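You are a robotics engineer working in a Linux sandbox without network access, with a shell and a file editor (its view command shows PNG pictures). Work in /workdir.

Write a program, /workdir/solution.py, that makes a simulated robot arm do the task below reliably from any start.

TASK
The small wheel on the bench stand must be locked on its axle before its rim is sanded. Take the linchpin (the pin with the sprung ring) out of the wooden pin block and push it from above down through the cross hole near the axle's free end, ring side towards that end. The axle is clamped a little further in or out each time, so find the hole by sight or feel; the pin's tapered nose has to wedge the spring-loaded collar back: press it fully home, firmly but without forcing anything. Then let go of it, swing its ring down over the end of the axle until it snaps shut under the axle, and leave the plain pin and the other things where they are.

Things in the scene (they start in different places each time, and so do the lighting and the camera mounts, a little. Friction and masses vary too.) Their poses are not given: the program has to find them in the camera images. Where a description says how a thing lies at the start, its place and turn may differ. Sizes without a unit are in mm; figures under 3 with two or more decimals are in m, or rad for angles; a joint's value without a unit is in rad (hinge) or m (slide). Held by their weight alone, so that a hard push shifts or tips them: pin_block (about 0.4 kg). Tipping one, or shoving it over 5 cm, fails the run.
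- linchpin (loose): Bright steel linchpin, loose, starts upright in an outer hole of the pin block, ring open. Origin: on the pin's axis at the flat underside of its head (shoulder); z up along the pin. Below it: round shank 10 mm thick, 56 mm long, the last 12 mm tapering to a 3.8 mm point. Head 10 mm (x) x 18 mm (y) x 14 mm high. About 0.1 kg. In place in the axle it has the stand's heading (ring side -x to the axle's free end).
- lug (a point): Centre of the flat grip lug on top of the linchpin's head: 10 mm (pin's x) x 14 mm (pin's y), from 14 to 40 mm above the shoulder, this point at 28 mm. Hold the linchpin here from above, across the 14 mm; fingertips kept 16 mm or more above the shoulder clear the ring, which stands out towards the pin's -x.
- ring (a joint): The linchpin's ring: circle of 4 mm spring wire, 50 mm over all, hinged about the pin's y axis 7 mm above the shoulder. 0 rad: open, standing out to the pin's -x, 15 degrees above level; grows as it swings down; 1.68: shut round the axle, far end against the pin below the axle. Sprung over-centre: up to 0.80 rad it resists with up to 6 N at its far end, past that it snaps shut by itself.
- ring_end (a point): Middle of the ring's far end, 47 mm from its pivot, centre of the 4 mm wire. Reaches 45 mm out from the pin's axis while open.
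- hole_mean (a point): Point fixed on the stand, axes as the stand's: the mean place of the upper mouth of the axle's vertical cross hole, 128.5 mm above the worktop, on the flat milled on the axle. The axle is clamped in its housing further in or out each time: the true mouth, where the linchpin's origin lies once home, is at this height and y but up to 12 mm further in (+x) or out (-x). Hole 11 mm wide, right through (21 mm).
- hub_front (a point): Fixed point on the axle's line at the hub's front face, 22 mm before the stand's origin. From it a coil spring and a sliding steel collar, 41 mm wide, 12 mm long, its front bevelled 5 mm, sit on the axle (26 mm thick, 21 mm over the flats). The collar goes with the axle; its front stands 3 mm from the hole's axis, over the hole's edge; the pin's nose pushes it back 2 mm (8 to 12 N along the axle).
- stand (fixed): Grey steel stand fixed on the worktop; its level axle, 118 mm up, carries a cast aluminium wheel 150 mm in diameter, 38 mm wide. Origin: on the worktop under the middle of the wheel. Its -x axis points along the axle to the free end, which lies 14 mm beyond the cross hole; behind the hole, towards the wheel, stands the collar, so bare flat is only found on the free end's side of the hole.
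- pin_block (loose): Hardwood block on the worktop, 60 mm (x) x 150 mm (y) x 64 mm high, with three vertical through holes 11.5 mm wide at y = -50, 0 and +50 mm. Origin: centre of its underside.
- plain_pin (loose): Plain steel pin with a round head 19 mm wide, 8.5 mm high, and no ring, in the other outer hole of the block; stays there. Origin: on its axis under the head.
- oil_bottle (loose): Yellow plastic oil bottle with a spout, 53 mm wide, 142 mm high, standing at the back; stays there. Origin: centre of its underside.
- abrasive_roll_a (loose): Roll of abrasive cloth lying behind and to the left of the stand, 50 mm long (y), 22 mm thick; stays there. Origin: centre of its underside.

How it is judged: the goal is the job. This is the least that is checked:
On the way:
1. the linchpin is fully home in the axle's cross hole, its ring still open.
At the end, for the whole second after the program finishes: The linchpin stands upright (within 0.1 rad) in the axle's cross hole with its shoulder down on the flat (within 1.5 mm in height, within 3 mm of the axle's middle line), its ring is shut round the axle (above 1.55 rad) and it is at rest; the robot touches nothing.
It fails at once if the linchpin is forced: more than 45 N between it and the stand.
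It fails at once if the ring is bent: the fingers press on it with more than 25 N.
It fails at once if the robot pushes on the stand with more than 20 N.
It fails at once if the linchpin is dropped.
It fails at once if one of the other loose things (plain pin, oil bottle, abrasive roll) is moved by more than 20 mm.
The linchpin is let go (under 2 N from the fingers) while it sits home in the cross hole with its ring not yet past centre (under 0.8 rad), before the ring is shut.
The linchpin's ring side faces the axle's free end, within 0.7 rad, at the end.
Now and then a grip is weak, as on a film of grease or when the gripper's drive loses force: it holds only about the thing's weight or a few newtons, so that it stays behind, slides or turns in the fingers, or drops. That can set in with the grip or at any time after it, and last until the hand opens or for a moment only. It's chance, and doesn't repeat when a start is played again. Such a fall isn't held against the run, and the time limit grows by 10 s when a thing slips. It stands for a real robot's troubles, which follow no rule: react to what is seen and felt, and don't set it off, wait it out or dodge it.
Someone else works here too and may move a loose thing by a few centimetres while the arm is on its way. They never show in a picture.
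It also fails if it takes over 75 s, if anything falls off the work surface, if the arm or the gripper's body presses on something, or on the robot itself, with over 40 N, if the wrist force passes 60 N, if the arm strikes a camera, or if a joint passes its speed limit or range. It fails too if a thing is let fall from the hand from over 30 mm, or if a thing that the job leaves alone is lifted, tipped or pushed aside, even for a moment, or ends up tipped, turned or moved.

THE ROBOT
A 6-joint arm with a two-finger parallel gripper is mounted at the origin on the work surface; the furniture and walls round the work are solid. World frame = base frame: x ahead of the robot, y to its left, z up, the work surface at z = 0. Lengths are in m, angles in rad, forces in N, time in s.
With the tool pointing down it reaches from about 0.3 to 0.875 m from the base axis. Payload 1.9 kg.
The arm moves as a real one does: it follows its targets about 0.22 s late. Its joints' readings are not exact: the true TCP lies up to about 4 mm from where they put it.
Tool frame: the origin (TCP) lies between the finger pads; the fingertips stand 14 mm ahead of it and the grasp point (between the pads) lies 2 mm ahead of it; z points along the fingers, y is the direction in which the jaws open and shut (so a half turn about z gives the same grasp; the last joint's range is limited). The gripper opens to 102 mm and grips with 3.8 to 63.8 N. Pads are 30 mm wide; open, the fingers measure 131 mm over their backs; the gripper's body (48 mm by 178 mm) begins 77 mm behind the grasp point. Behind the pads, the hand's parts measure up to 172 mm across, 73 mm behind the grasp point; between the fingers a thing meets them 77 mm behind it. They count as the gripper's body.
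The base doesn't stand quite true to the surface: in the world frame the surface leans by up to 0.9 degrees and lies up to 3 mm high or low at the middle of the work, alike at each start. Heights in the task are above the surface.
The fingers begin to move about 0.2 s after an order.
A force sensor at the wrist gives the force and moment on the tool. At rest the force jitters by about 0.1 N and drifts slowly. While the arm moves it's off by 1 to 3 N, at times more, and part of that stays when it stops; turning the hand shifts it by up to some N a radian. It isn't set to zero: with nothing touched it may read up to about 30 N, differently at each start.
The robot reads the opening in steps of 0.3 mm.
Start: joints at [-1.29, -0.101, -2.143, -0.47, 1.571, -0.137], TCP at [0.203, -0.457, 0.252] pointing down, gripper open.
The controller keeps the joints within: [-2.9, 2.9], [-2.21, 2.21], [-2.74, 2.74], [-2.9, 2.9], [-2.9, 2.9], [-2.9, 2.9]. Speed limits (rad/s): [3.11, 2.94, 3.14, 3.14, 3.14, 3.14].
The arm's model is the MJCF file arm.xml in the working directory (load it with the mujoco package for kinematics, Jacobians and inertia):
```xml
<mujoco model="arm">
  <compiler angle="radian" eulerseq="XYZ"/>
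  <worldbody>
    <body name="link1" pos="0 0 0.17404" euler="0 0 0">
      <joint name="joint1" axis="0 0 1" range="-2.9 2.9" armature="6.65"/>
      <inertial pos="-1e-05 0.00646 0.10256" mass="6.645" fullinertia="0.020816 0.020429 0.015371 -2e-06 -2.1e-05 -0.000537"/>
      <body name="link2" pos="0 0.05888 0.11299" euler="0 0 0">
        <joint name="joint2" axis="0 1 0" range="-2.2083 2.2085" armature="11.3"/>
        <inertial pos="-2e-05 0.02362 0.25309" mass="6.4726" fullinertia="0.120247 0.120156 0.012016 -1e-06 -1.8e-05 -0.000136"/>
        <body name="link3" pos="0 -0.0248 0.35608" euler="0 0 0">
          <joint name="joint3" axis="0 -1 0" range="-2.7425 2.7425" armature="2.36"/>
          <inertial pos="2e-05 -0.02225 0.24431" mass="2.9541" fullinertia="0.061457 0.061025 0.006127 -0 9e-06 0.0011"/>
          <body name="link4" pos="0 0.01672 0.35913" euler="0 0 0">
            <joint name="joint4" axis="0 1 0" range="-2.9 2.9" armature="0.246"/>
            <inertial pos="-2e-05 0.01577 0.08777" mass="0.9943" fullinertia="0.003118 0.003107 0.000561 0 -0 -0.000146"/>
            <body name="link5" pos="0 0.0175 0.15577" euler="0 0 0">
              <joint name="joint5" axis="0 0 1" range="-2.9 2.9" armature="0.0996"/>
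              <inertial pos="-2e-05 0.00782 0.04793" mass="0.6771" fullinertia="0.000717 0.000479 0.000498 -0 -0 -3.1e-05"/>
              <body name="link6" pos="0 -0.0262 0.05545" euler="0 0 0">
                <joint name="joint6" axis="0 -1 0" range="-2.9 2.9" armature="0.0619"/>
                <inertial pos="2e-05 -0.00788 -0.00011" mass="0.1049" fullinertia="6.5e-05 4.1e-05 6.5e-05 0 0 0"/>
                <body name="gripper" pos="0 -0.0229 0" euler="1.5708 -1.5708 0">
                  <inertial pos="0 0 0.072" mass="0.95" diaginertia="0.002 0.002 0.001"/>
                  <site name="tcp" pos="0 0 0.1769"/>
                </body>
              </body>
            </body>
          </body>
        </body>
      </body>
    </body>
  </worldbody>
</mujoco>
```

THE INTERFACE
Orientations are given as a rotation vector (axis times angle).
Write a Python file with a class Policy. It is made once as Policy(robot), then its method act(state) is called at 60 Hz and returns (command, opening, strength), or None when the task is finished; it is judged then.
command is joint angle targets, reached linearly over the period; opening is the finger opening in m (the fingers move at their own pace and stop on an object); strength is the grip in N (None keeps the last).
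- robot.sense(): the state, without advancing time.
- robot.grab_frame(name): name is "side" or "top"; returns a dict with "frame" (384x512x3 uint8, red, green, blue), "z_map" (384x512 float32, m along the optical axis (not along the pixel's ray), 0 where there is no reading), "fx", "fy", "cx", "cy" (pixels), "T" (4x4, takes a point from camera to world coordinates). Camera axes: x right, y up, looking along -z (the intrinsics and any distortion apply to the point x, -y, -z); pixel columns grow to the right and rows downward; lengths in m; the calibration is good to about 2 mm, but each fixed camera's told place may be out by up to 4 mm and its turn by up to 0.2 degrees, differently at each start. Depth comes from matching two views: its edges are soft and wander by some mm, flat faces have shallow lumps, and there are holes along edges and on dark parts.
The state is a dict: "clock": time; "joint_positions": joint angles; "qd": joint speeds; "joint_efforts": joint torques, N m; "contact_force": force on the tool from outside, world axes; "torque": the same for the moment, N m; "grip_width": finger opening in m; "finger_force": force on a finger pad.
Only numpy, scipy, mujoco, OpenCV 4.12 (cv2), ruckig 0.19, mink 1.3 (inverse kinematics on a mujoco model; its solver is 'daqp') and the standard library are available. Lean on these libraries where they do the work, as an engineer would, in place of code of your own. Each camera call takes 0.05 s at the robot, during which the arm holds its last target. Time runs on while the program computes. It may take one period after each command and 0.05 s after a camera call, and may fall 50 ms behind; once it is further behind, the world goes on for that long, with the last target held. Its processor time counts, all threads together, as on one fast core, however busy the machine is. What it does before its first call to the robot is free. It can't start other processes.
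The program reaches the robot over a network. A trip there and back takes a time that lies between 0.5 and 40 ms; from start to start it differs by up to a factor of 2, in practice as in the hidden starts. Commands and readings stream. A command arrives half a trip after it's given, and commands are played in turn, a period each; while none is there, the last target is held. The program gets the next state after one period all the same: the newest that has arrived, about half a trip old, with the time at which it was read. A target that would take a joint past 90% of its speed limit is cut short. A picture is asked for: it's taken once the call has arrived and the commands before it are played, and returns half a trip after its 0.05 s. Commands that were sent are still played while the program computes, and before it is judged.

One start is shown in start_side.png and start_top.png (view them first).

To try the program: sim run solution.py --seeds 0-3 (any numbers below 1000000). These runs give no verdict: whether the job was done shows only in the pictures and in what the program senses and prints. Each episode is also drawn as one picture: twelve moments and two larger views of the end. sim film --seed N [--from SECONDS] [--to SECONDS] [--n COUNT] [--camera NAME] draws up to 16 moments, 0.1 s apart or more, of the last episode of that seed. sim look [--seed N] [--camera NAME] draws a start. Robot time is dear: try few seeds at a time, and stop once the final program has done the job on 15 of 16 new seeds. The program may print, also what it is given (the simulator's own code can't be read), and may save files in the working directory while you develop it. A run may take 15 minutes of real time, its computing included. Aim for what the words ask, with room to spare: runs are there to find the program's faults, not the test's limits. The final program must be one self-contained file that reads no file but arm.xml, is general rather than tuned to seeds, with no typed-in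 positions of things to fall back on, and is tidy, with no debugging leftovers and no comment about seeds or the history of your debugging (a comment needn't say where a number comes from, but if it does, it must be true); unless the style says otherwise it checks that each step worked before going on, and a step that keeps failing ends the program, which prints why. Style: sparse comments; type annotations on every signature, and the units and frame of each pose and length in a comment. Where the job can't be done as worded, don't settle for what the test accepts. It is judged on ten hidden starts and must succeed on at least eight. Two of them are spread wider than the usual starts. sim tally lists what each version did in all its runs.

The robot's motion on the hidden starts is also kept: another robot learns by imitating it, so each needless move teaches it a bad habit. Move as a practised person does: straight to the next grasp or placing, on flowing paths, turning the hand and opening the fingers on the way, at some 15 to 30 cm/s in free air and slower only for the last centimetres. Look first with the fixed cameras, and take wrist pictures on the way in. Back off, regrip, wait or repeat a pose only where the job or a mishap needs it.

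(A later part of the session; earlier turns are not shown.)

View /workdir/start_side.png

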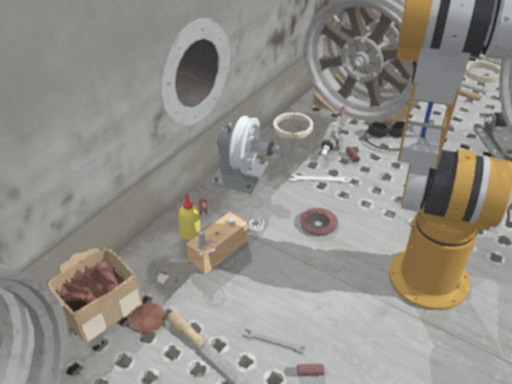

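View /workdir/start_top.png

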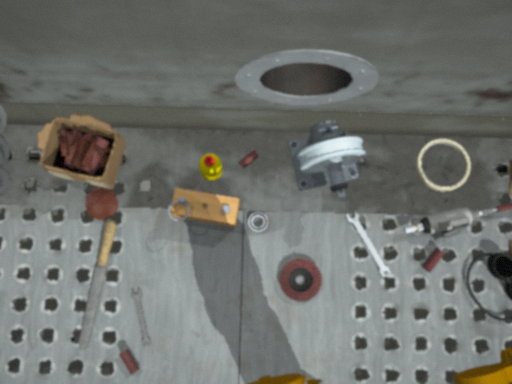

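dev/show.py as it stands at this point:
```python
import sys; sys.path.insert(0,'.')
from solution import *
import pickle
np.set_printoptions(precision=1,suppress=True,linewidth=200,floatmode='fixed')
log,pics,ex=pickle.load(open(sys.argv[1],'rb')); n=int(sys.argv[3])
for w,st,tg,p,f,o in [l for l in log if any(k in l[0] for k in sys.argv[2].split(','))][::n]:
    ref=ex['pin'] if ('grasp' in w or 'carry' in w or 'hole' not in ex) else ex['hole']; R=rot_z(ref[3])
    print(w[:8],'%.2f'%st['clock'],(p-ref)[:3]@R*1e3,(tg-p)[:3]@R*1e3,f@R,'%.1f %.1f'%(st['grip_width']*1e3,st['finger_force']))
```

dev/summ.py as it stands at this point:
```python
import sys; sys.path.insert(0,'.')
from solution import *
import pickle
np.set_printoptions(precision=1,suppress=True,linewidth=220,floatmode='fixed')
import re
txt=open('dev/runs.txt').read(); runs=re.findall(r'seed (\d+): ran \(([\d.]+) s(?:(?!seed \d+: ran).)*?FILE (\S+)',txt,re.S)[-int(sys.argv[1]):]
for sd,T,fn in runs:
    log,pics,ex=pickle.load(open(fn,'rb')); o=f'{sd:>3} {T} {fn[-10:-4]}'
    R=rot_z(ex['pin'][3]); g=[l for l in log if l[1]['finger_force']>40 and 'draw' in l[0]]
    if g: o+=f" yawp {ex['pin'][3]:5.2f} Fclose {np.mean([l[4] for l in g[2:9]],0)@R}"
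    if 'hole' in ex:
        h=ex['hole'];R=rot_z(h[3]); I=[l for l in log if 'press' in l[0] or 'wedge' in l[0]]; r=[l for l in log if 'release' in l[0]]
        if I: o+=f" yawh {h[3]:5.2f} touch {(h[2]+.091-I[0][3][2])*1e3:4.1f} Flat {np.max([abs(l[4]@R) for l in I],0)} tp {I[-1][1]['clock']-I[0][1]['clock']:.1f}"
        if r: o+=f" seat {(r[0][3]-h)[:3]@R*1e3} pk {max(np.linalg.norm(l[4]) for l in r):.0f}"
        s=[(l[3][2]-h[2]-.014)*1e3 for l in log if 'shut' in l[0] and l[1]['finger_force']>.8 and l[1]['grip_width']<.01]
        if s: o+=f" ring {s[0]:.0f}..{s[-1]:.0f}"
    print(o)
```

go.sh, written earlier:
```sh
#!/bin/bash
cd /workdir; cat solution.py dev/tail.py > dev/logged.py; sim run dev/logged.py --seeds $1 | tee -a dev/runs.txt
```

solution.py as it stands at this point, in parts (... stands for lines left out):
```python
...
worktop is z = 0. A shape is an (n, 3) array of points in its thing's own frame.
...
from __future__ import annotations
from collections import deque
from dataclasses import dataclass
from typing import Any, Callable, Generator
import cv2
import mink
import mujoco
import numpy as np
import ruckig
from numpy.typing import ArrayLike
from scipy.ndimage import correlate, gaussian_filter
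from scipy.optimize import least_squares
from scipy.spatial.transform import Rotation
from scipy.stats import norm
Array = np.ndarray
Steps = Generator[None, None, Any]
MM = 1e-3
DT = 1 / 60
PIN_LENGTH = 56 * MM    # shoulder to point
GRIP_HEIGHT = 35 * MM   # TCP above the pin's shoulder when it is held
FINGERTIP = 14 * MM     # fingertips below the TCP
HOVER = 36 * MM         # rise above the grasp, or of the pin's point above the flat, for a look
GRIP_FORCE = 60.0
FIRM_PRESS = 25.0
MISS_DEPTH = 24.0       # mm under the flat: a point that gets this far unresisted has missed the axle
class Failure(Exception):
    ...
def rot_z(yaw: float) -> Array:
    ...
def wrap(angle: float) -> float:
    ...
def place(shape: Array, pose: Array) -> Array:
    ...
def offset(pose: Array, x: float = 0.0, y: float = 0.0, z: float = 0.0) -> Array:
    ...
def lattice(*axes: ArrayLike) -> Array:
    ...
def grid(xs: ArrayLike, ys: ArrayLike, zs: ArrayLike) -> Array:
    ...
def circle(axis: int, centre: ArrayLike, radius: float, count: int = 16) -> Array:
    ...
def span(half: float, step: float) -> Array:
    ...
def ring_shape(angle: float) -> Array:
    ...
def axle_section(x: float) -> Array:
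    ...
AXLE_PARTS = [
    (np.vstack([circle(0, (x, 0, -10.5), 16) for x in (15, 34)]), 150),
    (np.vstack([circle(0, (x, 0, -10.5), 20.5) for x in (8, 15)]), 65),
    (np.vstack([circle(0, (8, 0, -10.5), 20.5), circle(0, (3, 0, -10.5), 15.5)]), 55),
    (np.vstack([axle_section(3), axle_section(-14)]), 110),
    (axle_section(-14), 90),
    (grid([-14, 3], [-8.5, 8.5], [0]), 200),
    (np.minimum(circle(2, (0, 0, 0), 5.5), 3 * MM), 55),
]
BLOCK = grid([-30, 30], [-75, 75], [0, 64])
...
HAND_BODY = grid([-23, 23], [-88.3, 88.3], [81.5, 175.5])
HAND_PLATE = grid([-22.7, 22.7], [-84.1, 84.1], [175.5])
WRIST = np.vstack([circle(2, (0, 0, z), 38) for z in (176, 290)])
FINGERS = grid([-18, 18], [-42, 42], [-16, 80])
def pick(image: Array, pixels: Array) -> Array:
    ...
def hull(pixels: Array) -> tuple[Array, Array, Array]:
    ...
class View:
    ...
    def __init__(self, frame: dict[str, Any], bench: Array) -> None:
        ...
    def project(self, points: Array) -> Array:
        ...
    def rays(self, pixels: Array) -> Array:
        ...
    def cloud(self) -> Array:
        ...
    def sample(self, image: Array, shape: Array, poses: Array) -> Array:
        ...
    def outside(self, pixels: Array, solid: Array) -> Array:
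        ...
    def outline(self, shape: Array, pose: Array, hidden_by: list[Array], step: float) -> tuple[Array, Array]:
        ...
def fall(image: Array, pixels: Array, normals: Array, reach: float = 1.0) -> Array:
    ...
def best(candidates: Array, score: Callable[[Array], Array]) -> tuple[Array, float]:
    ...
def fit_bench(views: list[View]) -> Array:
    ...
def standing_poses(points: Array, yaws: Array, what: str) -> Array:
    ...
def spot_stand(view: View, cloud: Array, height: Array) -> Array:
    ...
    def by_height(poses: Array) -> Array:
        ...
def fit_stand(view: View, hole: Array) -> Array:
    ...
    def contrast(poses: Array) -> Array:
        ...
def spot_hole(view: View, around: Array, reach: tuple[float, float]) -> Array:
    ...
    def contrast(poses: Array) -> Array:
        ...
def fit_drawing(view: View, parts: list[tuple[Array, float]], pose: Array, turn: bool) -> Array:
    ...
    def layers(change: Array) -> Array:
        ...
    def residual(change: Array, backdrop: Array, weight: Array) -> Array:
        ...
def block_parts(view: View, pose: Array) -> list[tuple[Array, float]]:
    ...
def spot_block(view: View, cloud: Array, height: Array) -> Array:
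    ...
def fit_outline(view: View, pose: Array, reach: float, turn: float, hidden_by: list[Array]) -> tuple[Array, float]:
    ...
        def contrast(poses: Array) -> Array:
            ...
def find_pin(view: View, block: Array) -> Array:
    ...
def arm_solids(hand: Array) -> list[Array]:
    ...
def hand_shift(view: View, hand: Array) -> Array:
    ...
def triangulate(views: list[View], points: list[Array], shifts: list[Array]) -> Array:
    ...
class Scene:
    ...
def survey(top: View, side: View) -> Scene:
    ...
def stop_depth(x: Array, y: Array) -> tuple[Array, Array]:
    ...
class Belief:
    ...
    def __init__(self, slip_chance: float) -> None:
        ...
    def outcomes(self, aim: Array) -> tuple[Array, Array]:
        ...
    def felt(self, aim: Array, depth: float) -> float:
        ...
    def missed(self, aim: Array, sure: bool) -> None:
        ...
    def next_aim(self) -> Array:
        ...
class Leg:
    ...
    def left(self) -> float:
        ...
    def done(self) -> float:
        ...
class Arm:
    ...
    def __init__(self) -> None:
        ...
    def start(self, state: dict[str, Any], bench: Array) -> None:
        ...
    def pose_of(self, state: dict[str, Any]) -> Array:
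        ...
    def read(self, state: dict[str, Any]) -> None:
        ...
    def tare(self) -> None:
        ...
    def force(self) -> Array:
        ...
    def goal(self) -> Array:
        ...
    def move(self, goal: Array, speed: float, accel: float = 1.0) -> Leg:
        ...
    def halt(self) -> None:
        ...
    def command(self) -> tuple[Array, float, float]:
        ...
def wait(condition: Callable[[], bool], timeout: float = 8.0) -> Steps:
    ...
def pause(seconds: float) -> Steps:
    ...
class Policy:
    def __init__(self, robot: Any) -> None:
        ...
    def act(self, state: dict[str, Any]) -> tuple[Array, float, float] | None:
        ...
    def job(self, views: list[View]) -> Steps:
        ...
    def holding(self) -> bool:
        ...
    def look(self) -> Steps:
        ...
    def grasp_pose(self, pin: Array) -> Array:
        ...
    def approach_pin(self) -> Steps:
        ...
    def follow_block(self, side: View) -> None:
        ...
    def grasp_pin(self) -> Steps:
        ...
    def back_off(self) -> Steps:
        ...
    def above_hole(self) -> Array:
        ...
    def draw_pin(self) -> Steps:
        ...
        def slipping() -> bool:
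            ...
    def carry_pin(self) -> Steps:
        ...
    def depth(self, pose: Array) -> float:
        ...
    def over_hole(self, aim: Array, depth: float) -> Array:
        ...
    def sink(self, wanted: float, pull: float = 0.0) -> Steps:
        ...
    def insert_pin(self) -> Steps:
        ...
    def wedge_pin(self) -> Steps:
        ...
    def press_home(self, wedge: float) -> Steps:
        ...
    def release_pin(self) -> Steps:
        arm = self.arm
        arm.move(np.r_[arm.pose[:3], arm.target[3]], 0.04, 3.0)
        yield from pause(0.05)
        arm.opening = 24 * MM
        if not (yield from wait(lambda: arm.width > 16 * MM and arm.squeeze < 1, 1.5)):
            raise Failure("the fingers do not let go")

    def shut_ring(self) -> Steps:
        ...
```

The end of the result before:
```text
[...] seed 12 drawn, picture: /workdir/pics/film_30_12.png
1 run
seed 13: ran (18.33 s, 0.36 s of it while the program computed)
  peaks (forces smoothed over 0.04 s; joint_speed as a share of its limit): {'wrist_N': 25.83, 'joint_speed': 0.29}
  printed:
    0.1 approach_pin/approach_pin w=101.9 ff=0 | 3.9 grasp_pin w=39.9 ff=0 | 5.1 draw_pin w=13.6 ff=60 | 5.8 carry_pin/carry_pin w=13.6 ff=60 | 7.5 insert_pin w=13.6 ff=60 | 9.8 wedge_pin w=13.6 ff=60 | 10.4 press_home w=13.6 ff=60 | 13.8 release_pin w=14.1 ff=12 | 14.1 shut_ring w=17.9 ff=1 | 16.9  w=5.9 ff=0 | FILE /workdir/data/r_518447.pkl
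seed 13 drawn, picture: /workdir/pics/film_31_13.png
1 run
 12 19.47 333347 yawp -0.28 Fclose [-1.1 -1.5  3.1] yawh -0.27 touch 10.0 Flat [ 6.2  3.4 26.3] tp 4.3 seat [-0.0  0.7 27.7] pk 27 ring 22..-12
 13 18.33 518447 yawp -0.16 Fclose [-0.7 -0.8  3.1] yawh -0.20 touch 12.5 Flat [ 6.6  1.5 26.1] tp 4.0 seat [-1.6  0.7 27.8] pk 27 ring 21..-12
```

```bash
cd /workdir; python dev/show.py data/r_333347.pkl press,release,shut 6 | sed -n '8,52p'; echo;python dev/show.py data/r_518447.pkl press,release,shut 6 | sed -n '8,45p'
```

```text
insert_p 11.57 [ 0.5  1.0 56.4] [ -2.4  -0.4 -11.7] [-0.7 -0.6 11.2] 14.1 7.4
insert_p 11.68 [ 0.2  0.9 52.2] [ -2.3  -0.3 -11.5] [-0.4 -0.4 10.5] 14.1 7.4
insert_p 11.78 [ 0.3  0.9 48.5] [ -2.6  -0.4 -11.7] [-1.1 -0.5 12.6] 14.1 7.8
insert_p 11.88 [ 0.4  0.9 44.8] [-2.8 -0.4 -8.8] [-0.1 -1.1 12.0] 14.1 7.7
insert_p 11.97 [ 0.2  0.9 41.5] [-2.8 -0.4 -6.0] [ 0.8 -0.8 13.1] 14.1 7.7
insert_p 12.07 [ 0.1  0.8 39.8] [-2.8 -0.4 -4.7] [ 1.2 -1.2 13.2] 14.1 7.7
insert_p 12.18 [ 0.1  0.8 38.9] [-2.8 -0.4 -4.4] [ 1.0 -1.2 13.1] 14.1 7.7
insert_p 12.28 [ 0.1  0.8 38.3] [-2.9 -0.5 -4.3] [ 1.0 -1.3 13.1] 14.1 7.7
insert_p 12.38 [ 0.1  0.8 37.8] [-2.9 -0.5 -4.3] [ 1.3 -1.1 13.0] 14.1 7.7
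insert_p 12.47 [ 0.0  0.8 37.4] [-3.0 -0.5 -4.3] [ 1.0 -1.2 13.4] 14.1 7.8
insert_p 12.57 [ 0.0  0.8 36.9] [-3.0 -0.5 -4.3] [ 1.2 -0.9 13.5] 14.1 7.7
insert_p 12.68 [-0.0  0.8 36.4] [-3.0 -0.6 -4.4] [ 1.1 -1.1 13.4] 14.1 7.7
insert_p 12.78 [-0.0  0.8 36.0] [-3.1 -0.6 -4.5] [ 1.2 -1.0 13.9] 14.1 7.7
insert_p 12.88 [-0.1  0.7 35.5] [-3.1 -0.6 -4.5] [ 1.5 -1.0 13.7] 14.1 7.8
insert_p 12.97 [-0.1  0.7 35.1] [-3.1 -0.6 -4.5] [ 1.7 -1.0 13.8] 14.1 7.7
insert_p 13.07 [-0.1  0.7 34.6] [-3.1 -0.6 -4.6] [ 2.0 -0.9 13.8] 14.1 7.8
insert_p 13.18 [-0.1  0.7 34.1] [-3.1 -0.6 -4.6] [ 1.8 -0.9 13.8] 14.1 7.8
insert_p 13.28 [-0.1  0.7 33.7] [-3.1 -0.6 -4.6] [ 1.9 -1.2 13.9] 14.1 7.8
insert_p 13.38 [-0.1  0.7 33.2] [-3.2 -0.7 -4.6] [ 1.7 -0.9 14.1] 14.1 7.8
insert_p 13.47 [-0.1  0.7 32.8] [-3.3 -0.7 -4.8] [ 0.3 -1.5 16.2] 14.1 8.2
insert_p 13.57 [-0.4  0.7 32.0] [-3.0 -0.7 -4.5] [ 4.5 -1.0  9.5] 14.1 7.9
insert_p 13.68 [-0.3  0.7 31.6] [-3.1 -0.8 -4.6] [ 1.9 -1.1 14.2] 14.1 8.1
insert_p 13.78 [-0.3  0.7 31.2] [-3.1 -0.8 -4.6] [ 1.8 -1.4 14.3] 14.1 8.2
insert_p 13.88 [-0.3  0.7 30.7] [-3.1 -0.8 -4.6] [ 2.0 -1.2 14.4] 14.1 8.1
insert_p 13.97 [-0.4  0.7 30.2] [-3.1 -0.9 -4.6] [ 2.0 -1.2 14.3] 14.1 8.1
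insert_p 14.07 [-0.4  0.7 29.7] [-3.1 -0.9 -4.7] [ 2.2 -1.4 14.6] 14.1 8.2
insert_p 14.18 [-0.4  0.6 29.2] [-3.1 -1.0 -4.7] [ 2.4 -1.5 14.1] 14.1 8.1
insert_p 14.28 [-0.4  0.6 28.7] [-3.0 -1.0 -4.7] [ 2.4 -1.6 14.3] 14.1 8.3
insert_p 14.38 [-0.4  0.6 28.2] [-3.1 -1.1 -4.7] [ 2.0 -1.6 14.5] 14.1 8.2
insert_p 14.47 [-0.3  0.7 27.9] [-3.2 -1.2 -4.9] [-0.7 -2.1 18.5] 14.1 9.6
insert_p 14.57 [-0.1  0.7 27.8] [-3.6 -1.3 -4.4] [-4.6 -3.0 23.6] 14.1 11.6
insert_p 14.68 [-0.0  0.7 27.7] [-3.6 -1.3 -4.3] [-6.1 -3.3 26.2] 14.1 12.5
insert_p 14.78 [-0.0  0.7 27.7] [-3.6 -1.3 -4.3] [-6.0 -3.3 26.3] 14.1 12.5
release_ 14.88 [-0.0  0.5 27.7] [-2.2 -0.6 -2.5] [-6.0 -2.7 26.2] 13.6 73.3
release_ 14.97 [ 0.0  0.5 27.7] [-0.1  0.1 -0.1] [-6.2 -2.6 26.0] 13.6 73.3
release_ 15.07 [-0.0  0.8 27.6] [-0.0 -0.1  0.1] [-3.6 -0.9 16.3] 15.6 2.1
release_ 15.18 [-0.8  1.4 26.9] [ 0.8 -0.7  0.8] [-0.1  4.6  4.3] 23.0 2.6
shut_rin 15.28 [-0.7  1.0 26.9] [ 0.7 -0.4  1.0] [0.1 2.5 2.5] 23.8 1.0
shut_rin 15.38 [-0.7  0.9 26.8] [ 0.7 -0.2  5.0] [0.2 2.0 2.2] 24.1 0.9
shut_rin 15.47 [-0.9  0.8 27.4] [ 0.8 -0.1 11.9] [0.8 2.0 1.1] 24.1 0.2
shut_rin 15.57 [-1.2  0.6 30.5] [-2.0  0.1 12.4] [ 0.0  1.2 -0.1] 24.1 0.0
shut_rin 15.68 [-0.9  0.7 36.8] [-13.5   0.2   6.2] [ 0.2 -0.7  1.2] 24.1 0.0
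shut_rin 15.78 [-3.4  0.4 41.7] [-25.3   0.7   1.3] [ 0.4 -0.0  0.1] 24.1 0.0
shut_rin 15.88 [-12.8   0.3  42.6] [-25.1   0.9   0.4] [-0.4 -0.9 -0.1] 24.1 0.0
shut_rin 15.97 [-24.2   0.7  43.2] [-15.4   0.6  -2.0] [ 0.3 -0.2  0.7] 21.8 0.0

insert_p 11.07 [ 0.1  0.6 54.6] [ -2.9   0.1 -12.4] [-0.7  1.2 13.5] 13.6 60.0
insert_p 11.18 [ 0.2  0.6 50.9] [ -3.2   0.2 -12.7] [ 1.4  0.4 12.6] 13.6 60.0
insert_p 11.28 [-1.1  0.7 45.5] [ -1.8   0.1 -11.1] [1.5 1.3 7.1] 14.1 3.8
insert_p 11.38 [-1.0  0.7 41.7] [-2.1  0.1 -8.2] [-1.3 -0.1 11.2] 14.1 6.9
insert_p 11.47 [-1.1  0.7 38.4] [-2.2  0.1 -5.4] [-1.0  0.3 11.4] 14.1 6.9
insert_p 11.57 [-1.2  0.7 36.6] [-2.3  0.1 -4.1] [-0.9 -0.1 11.3] 14.1 6.9
insert_p 11.68 [-1.3  0.7 35.8] [-2.5  0.1 -3.8] [-0.9 -0.1 11.2] 14.1 6.9
insert_p 11.78 [-1.3  0.7 35.3] [-2.6  0.0 -3.8] [-0.7  0.1 11.6] 14.1 6.9
insert_p 11.88 [-1.4  0.7 34.9] [-2.7  0.0 -3.9] [-0.1 -0.1 11.7] 14.1 6.9
insert_p 11.97 [-1.4  0.7 34.5] [-2.8 -0.0 -4.0] [ 0.4 -0.3 11.9] 14.1 6.9
insert_p 12.07 [-1.4  0.7 34.1] [-2.9 -0.0 -4.1] [ 0.7 -0.3 11.8] 14.1 6.9
insert_p 12.18 [-1.5  0.7 33.7] [-2.9 -0.1 -4.2] [ 0.9 -0.1 12.2] 14.1 6.9
insert_p 12.28 [-1.5  0.7 33.3] [-3.0 -0.1 -4.3] [ 0.5 -0.0 13.1] 14.1 6.9
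insert_p 12.38 [-1.4  0.7 33.0] [-3.2 -0.1 -4.5] [-1.1  0.1 15.2] 14.1 7.9
insert_p 12.47 [-1.6  0.7 32.4] [-3.2 -0.1 -4.4] [ 1.5  0.4 10.3] 14.1 7.7
insert_p 12.57 [-1.8  0.7 31.8] [-3.0 -0.1 -4.2] [ 2.1  0.2 11.9] 14.1 7.8
insert_p 12.68 [-1.8  0.7 31.4] [-3.0 -0.1 -4.4] [ 0.9  0.2 13.3] 14.1 7.8
insert_p 12.78 [-1.8  0.7 31.0] [-3.1 -0.1 -4.5] [ 0.9  0.3 13.2] 14.1 7.8
insert_p 12.88 [-1.9  0.7 30.5] [-3.1 -0.1 -4.5] [ 1.2  0.2 13.5] 14.1 7.8
insert_p 12.97 [-1.9  0.7 30.1] [-3.2 -0.1 -4.6] [ 1.0  0.5 13.8] 14.1 7.8
insert_p 13.07 [-1.9  0.7 29.6] [-3.2 -0.1 -4.6] [ 1.2  0.1 14.0] 14.1 7.8
insert_p 13.18 [-1.9  0.7 29.2] [-3.2 -0.1 -4.7] [ 1.3  0.1 13.7] 14.1 7.8
insert_p 13.28 [-1.9  0.7 28.7] [-3.3 -0.1 -4.7] [ 1.6 -0.1 13.7] 14.1 7.8
insert_p 13.38 [-1.9  0.7 28.3] [-3.3 -0.2 -4.7] [ 1.5  0.1 14.1] 14.1 7.8
insert_p 13.47 [-1.8  0.7 28.1] [-3.6 -0.2 -5.0] [-2.0 -0.1 18.6] 14.1 9.7
insert_p 13.57 [-1.6  0.7 27.9] [-4.0 -0.2 -4.7] [-5.1 -0.0 22.9] 14.1 11.5
insert_p 13.68 [-1.6  0.7 27.8] [-4.1 -0.2 -4.6] [-6.6 -0.0 25.6] 14.1 12.4
insert_p 13.78 [-1.6  0.7 27.8] [-4.1 -0.2 -4.6] [-6.4  0.0 26.1] 14.1 12.4
release_ 13.88 [-1.6  0.7 27.8] [-2.9 -0.1 -3.3] [-5.6  0.0 25.3] 13.6 69.7
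release_ 13.97 [-1.6  0.7 27.8] [-0.4 -0.0 -0.4] [-5.6  0.0 25.4] 13.6 69.7
release_ 14.07 [-1.5  0.7 27.9] [-0.1 -0.0 -0.0] [-6.7  0.5 22.3] 13.8 8.8
shut_rin 14.18 [-2.2  0.8 27.1] [ 0.6 -0.1  1.5] [-1.8  1.5  8.7] 22.5 3.9
shut_rin 14.28 [-2.0  1.1 27.3] [ 0.4 -0.4  7.1] [-0.5  2.8  5.2] 23.8 2.6
shut_rin 14.38 [-2.7  1.0 27.8] [ 0.7 -0.3 13.5] [1.1 1.0 0.7] 24.1 0.1
shut_rin 14.47 [-2.8  0.9 32.1] [-4.8 -0.2 10.9] [0.2 0.8 0.0] 24.1 0.0
shut_rin 14.57 [-2.8  0.9 38.6] [-17.9  -0.2   4.4] [ 0.4  0.4 -0.2] 24.1 0.0
shut_rin 14.68 [-7.6  0.9 42.2] [-26.4  -0.2   0.8] [ 0.7 -0.1  0.6] 24.1 0.0
shut_rin 14.78 [-18.6   0.9  42.5] [-21.7  -0.1   0.2] [-0.3  0.3  0.7] 24.1 0.0
```

```bash
cd /workdir; python - <<'E'
s=open('solution.py').read()
s=s.replace("arm.move(np.r_[arm.pose[:3], arm.target[3]], 0.04, 3.0)","arm.move(offset(np.r_[arm.pose[:3], arm.target[3]], z=1 * MM), 0.05, 4.0)")
s=s.replace("arm.width > 16 * MM and arm.squeeze < 1, 1.5","arm.width > 16 * MM, 1.5")
open('solution.py','w').write(s)
E
dev/go.sh 16-25 | grep -v drawn; python dev/summ.py 10
```

```text
seed 16: stopped at 6.75 s: the arm or the gripper's body pressed on something with over 40 N (gripper body/arm wrist3 on hood_wall_c6) (6.75 s, 0.38 s of it while the program computed)
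  peaks (forces smoothed over 0.04 s; joint_speed as a share of its limit): {'wrist_N': 49.67, 'joint_speed': 0.42}
  printed:
    0.1 approach_pin w=101.9 ff=0 | 4.0 grasp_pin w=39.9 ff=0 | 5.2 draw_pin w=13.6 ff=60 | 6.0 carry_pin w=13.3 ff=60 | 
seed 17: ran (17.58 s, 0.39 s of it while the program computed)
  peaks (forces smoothed over 0.04 s; joint_speed as a share of its limit): {'wrist_N': 24.28, 'joint_speed': 0.27}
  printed:
    0.1 approach_pin w=101.9 ff=0 | 4.0 grasp_pin w=39.9 ff=0 | 5.1 draw_pin w=13.6 ff=60 | 5.8 carry_pin w=13.6 ff=60 | 7.8 insert_pin w=13.6 ff=60 | 10.0 wedge_pin w=13.6 ff=60 | 10.7 press_home w=13.6 ff=60 | 13.2 release_pin w=13.6 ff=60 | 13.5 shut_ring w=17.9 ff=0 | 16.2  w=5.9 ff=0 | FILE /workdir/data/r_305092.pkl
seed 18: ran (18.15 s, 0.44 s of it while the program computed)
  peaks (forces smoothed over 0.04 s; joint_speed as a share of its limit): {'wrist_N': 24.96, 'joint_speed': 0.3}
  printed:
    0.2 approach_pin w=101.9 ff=0 | 4.1 grasp_pin w=39.9 ff=0 | 5.3 draw_pin w=13.6 ff=60 | 6.0 carry_pin w=13.3 ff=60 | 8.1 insert_pin w=13.3 ff=60 | 10.3 wedge_pin w=13.3 ff=60 | 10.9 press_home w=13.3 ff=60 | 13.7 release_pin w=13.3 ff=60 | 14.0 shut_ring w=17.9 ff=0 | 16.7  w=5.9 ff=0 | FILE /workdir/data/r_022152.pkl
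seed 19: ran (16.97 s, 0.39 s of it while the program computed)
  peaks (forces smoothed over 0.04 s; joint_speed as a share of its limit): {'wrist_N': 29.12, 'joint_speed': 0.29}
  printed:
    0.2 approach_pin w=101.9 ff=0 | 4.0 grasp_pin w=39.9 ff=0 | 5.1 draw_pin w=13.6 ff=60 | 5.8 carry_pin w=13.6 ff=60 | 7.2 insert_pin w=13.6 ff=60 | 8.9 wedge_pin w=13.6 ff=60 | 9.4 press_home w=13.6 ff=60 | 12.6 release_pin w=13.6 ff=60 | 12.9 shut_ring w=17.9 ff=0 | 15.6  w=5.9 ff=0 | FILE /workdir/data/r_018445.pkl
seed 20: ran (17.67 s, 0.39 s of it while the program computed)
  peaks (forces smoothed over 0.04 s; joint_speed as a share of its limit): {'wrist_N': 26.09, 'joint_speed': 0.29}
  printed:
    0.1 approach_pin w=101.9 ff=0 | 4.2 grasp_pin w=39.9 ff=0 | 5.3 draw_pin w=13.6 ff=60 | 6.0 carry_pin w=13.6 ff=60 | 8.2 insert_pin w=13.6 ff=60 | 10.1 wedge_pin w=13.3 ff=60 | 10.6 press_home w=13.3 ff=60 | 13.3 release_pin w=13.3 ff=60 | 13.6 shut_ring w=17.9 ff=0 | 16.2  w=5.9 ff=0 | FILE /workdir/data/r_498567.pkl
seed 21: ran (19.89 s, 0.44 s of it while the program computed)
  peaks (forces smoothed over 0.04 s; joint_speed as a share of its limit): {'wrist_N': 18.2, 'joint_speed': 0.27}
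  printed:
    0.1 approach_pin w=101.9 ff=0 | 4.3 grasp_pin w=39.9 ff=0 | 5.5 draw_pin w=13.6 ff=60 | 5.8 back_off w=13.8 ff=14 | 6.7 grasp_pin w=39.9 ff=0 | 7.8 draw_pin w=13.6 ff=60 | 8.6 carry_pin w=13.3 ff=60 | 10.5 insert_pin w=13.3 ff=60 | 12.8 wedge_pin w=13.3 ff=60 | 13.3 press_home w=13.3 ff=60 | 15.6 release_pin w=13.3 ff=60 | 15.9 shut_ring w=17.9 ff=0 | 18.5  w=5.9 ff=0 | FILE /workdir/data/r_465923.pkl
seed 22: ran (18.07 s, 0.4 s of it while the program computed)
  peaks (forces smoothed over 0.04 s; joint_speed as a share of its limit): {'wrist_N': 22.0, 'joint_speed': 0.27}
  printed:
    0.1 approach_pin w=101.9 ff=0 | 4.1 grasp_pin w=39.9 ff=0 | 5.4 draw_pin w=13.6 ff=60 | 6.1 carry_pin w=13.6 ff=60 | 8.5 insert_pin w=13.6 ff=60 | 10.8 wedge_pin w=13.6 ff=60 | 11.4 press_home w=13.6 ff=60 | 13.7 release_pin w=13.6 ff=60 | 14.0 shut_ring w=17.9 ff=0 | 16.7  w=5.9 ff=0 | FILE /workdir/data/r_134760.pkl
seed 23: ran (16.53 s, 0.38 s of it while the program computed)
  peaks (forces smoothed over 0.04 s; joint_speed as a share of its limit): {'wrist_N': 20.8, 'joint_speed': 0.25}
  printed:
    0.1 approach_pin w=101.9 ff=0 | 3.7 grasp_pin w=39.9 ff=0 | 4.9 draw_pin w=13.3 ff=60 | 5.6 carry_pin w=13.3 ff=60 | 7.0 insert_pin w=13.3 ff=60 | 9.0 wedge_pin w=13.3 ff=60 | 9.6 press_home w=13.3 ff=60 | 12.2 release_pin w=13.3 ff=60 | 12.5 shut_ring w=17.9 ff=0 | 15.1  w=5.9 ff=0 | FILE /workdir/data/r_101522.pkl
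seed 24: ran (17.67 s, 0.39 s of it while the program computed)
  peaks (forces smoothed over 0.04 s; joint_speed as a share of its limit): {'wrist_N': 25.08, 'joint_speed': 0.37}
  printed:
    0.1 approach_pin w=101.9 ff=0 | 4.2 grasp_pin w=39.9 ff=0 | 5.4 draw_pin w=13.6 ff=60 | 6.2 carry_pin w=13.6 ff=60 | 8.1 insert_pin w=13.6 ff=60 | 10.4 wedge_pin w=13.6 ff=60 | 10.9 press_home w=13.6 ff=60 | 13.2 release_pin w=13.6 ff=60 | 13.6 shut_ring w=17.9 ff=0 | 16.2  w=5.9 ff=0 | FILE /workdir/data/r_501212.pkl
seed 25: ran (17.82 s, 0.39 s of it while the program computed)
  peaks (forces smoothed over 0.04 s; joint_speed as a share of its limit): {'wrist_N': 26.76, 'joint_speed': 0.3}
  printed:
    0.1 approach_pin w=101.9 ff=0 | 4.2 grasp_pin w=39.9 ff=0 | 5.3 draw_pin w=13.6 ff=60 | 6.1 carry_pin w=13.6 ff=60 | 8.2 insert_pin w=13.6 ff=60 | 10.4 wedge_pin w=13.6 ff=60 | 11.0 press_home w=13.6 ff=60 | 13.4 release_pin w=13.6 ff=60 | 13.7 shut_ring w=17.9 ff=0 | 16.4  w=5.9 ff=0 | FILE /workdir/data/r_917943.pkl
10 run
 13 18.33 518447 yawp -0.16 Fclose [-0.7 -0.8  3.1] yawh -0.20 touch 12.5 Flat [ 6.6  1.5 26.1] tp 4.0 seat [-1.6  0.7 27.8] pk 27 ring 21..-12
 17 17.58 305092 yawp  0.18 Fclose [-2.0 -0.2  3.1] yawh -0.08 touch 10.3 Flat [ 4.5  3.1 25.5] tp 3.2 seat [ 0.2  0.6 34.7] pk 26 ring 22..-12
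 18 18.15 022152 yawp  0.54 Fclose [-1.1 -0.7  3.0] yawh -0.29 touch 10.6 Flat [ 4.2  4.1 26.2] tp 3.4 seat [ 3.0  2.3 32.8] pk 27 ring 17..-15
 19 16.97 018445 yawp  0.19 Fclose [-0.5 -0.6  1.9] yawh -0.35 touch  5.3 Flat [10.1  4.3 27.9] tp 3.7 seat [-2.1  1.8 35.8] pk 30 ring 24..-8
 20 17.67 498567 yawp  0.56 Fclose [-2.1 -0.2  3.2] yawh  0.05 touch  6.6 Flat [ 4.5  4.3 26.5] tp 3.2 seat [ 0.1 -1.7 38.9] pk 27 ring 21..-12
 21 19.89 465923 yawp -0.56 Fclose [-1.1 -0.7  3.0] yawh -0.35 touch  9.5 Flat [ 3.4  2.9 18.7] tp 2.8 seat [-0.6  0.9 35.6] pk 19 ring 21..-12
 22 18.07 134760 yawp  0.00 Fclose [-1.7 -1.1  3.1] yawh  0.11 touch 11.6 Flat [ 4.0  3.7 22.8] tp 2.8 seat [ 1.1 -1.6 33.1] pk 23 ring 19..-15
 23 16.53 101522 yawp -0.18 Fclose [-0.7 -0.5  2.7] yawh -0.29 touch  6.6 Flat [ 3.6  1.6 22.0] tp 3.2 seat [-1.4 -0.3 38.7] pk 22 ring 20..-14
 24 17.67 501212 yawp -0.70 Fclose [-0.4 -1.2  3.2] yawh  0.02 touch 10.7 Flat [ 5.3  3.4 25.0] tp 2.9 seat [ 2.4  1.0 34.5] pk 26 ring 21..-12
 25 17.82 917943 yawp  0.40 Fclose [-2.0 -0.4  3.7] yawh -0.09 touch 11.9 Flat [ 6.4  2.9 26.6] tp 2.9 seat [ 0.7 -0.6 33.6] pk 27 ring 21..-12
```

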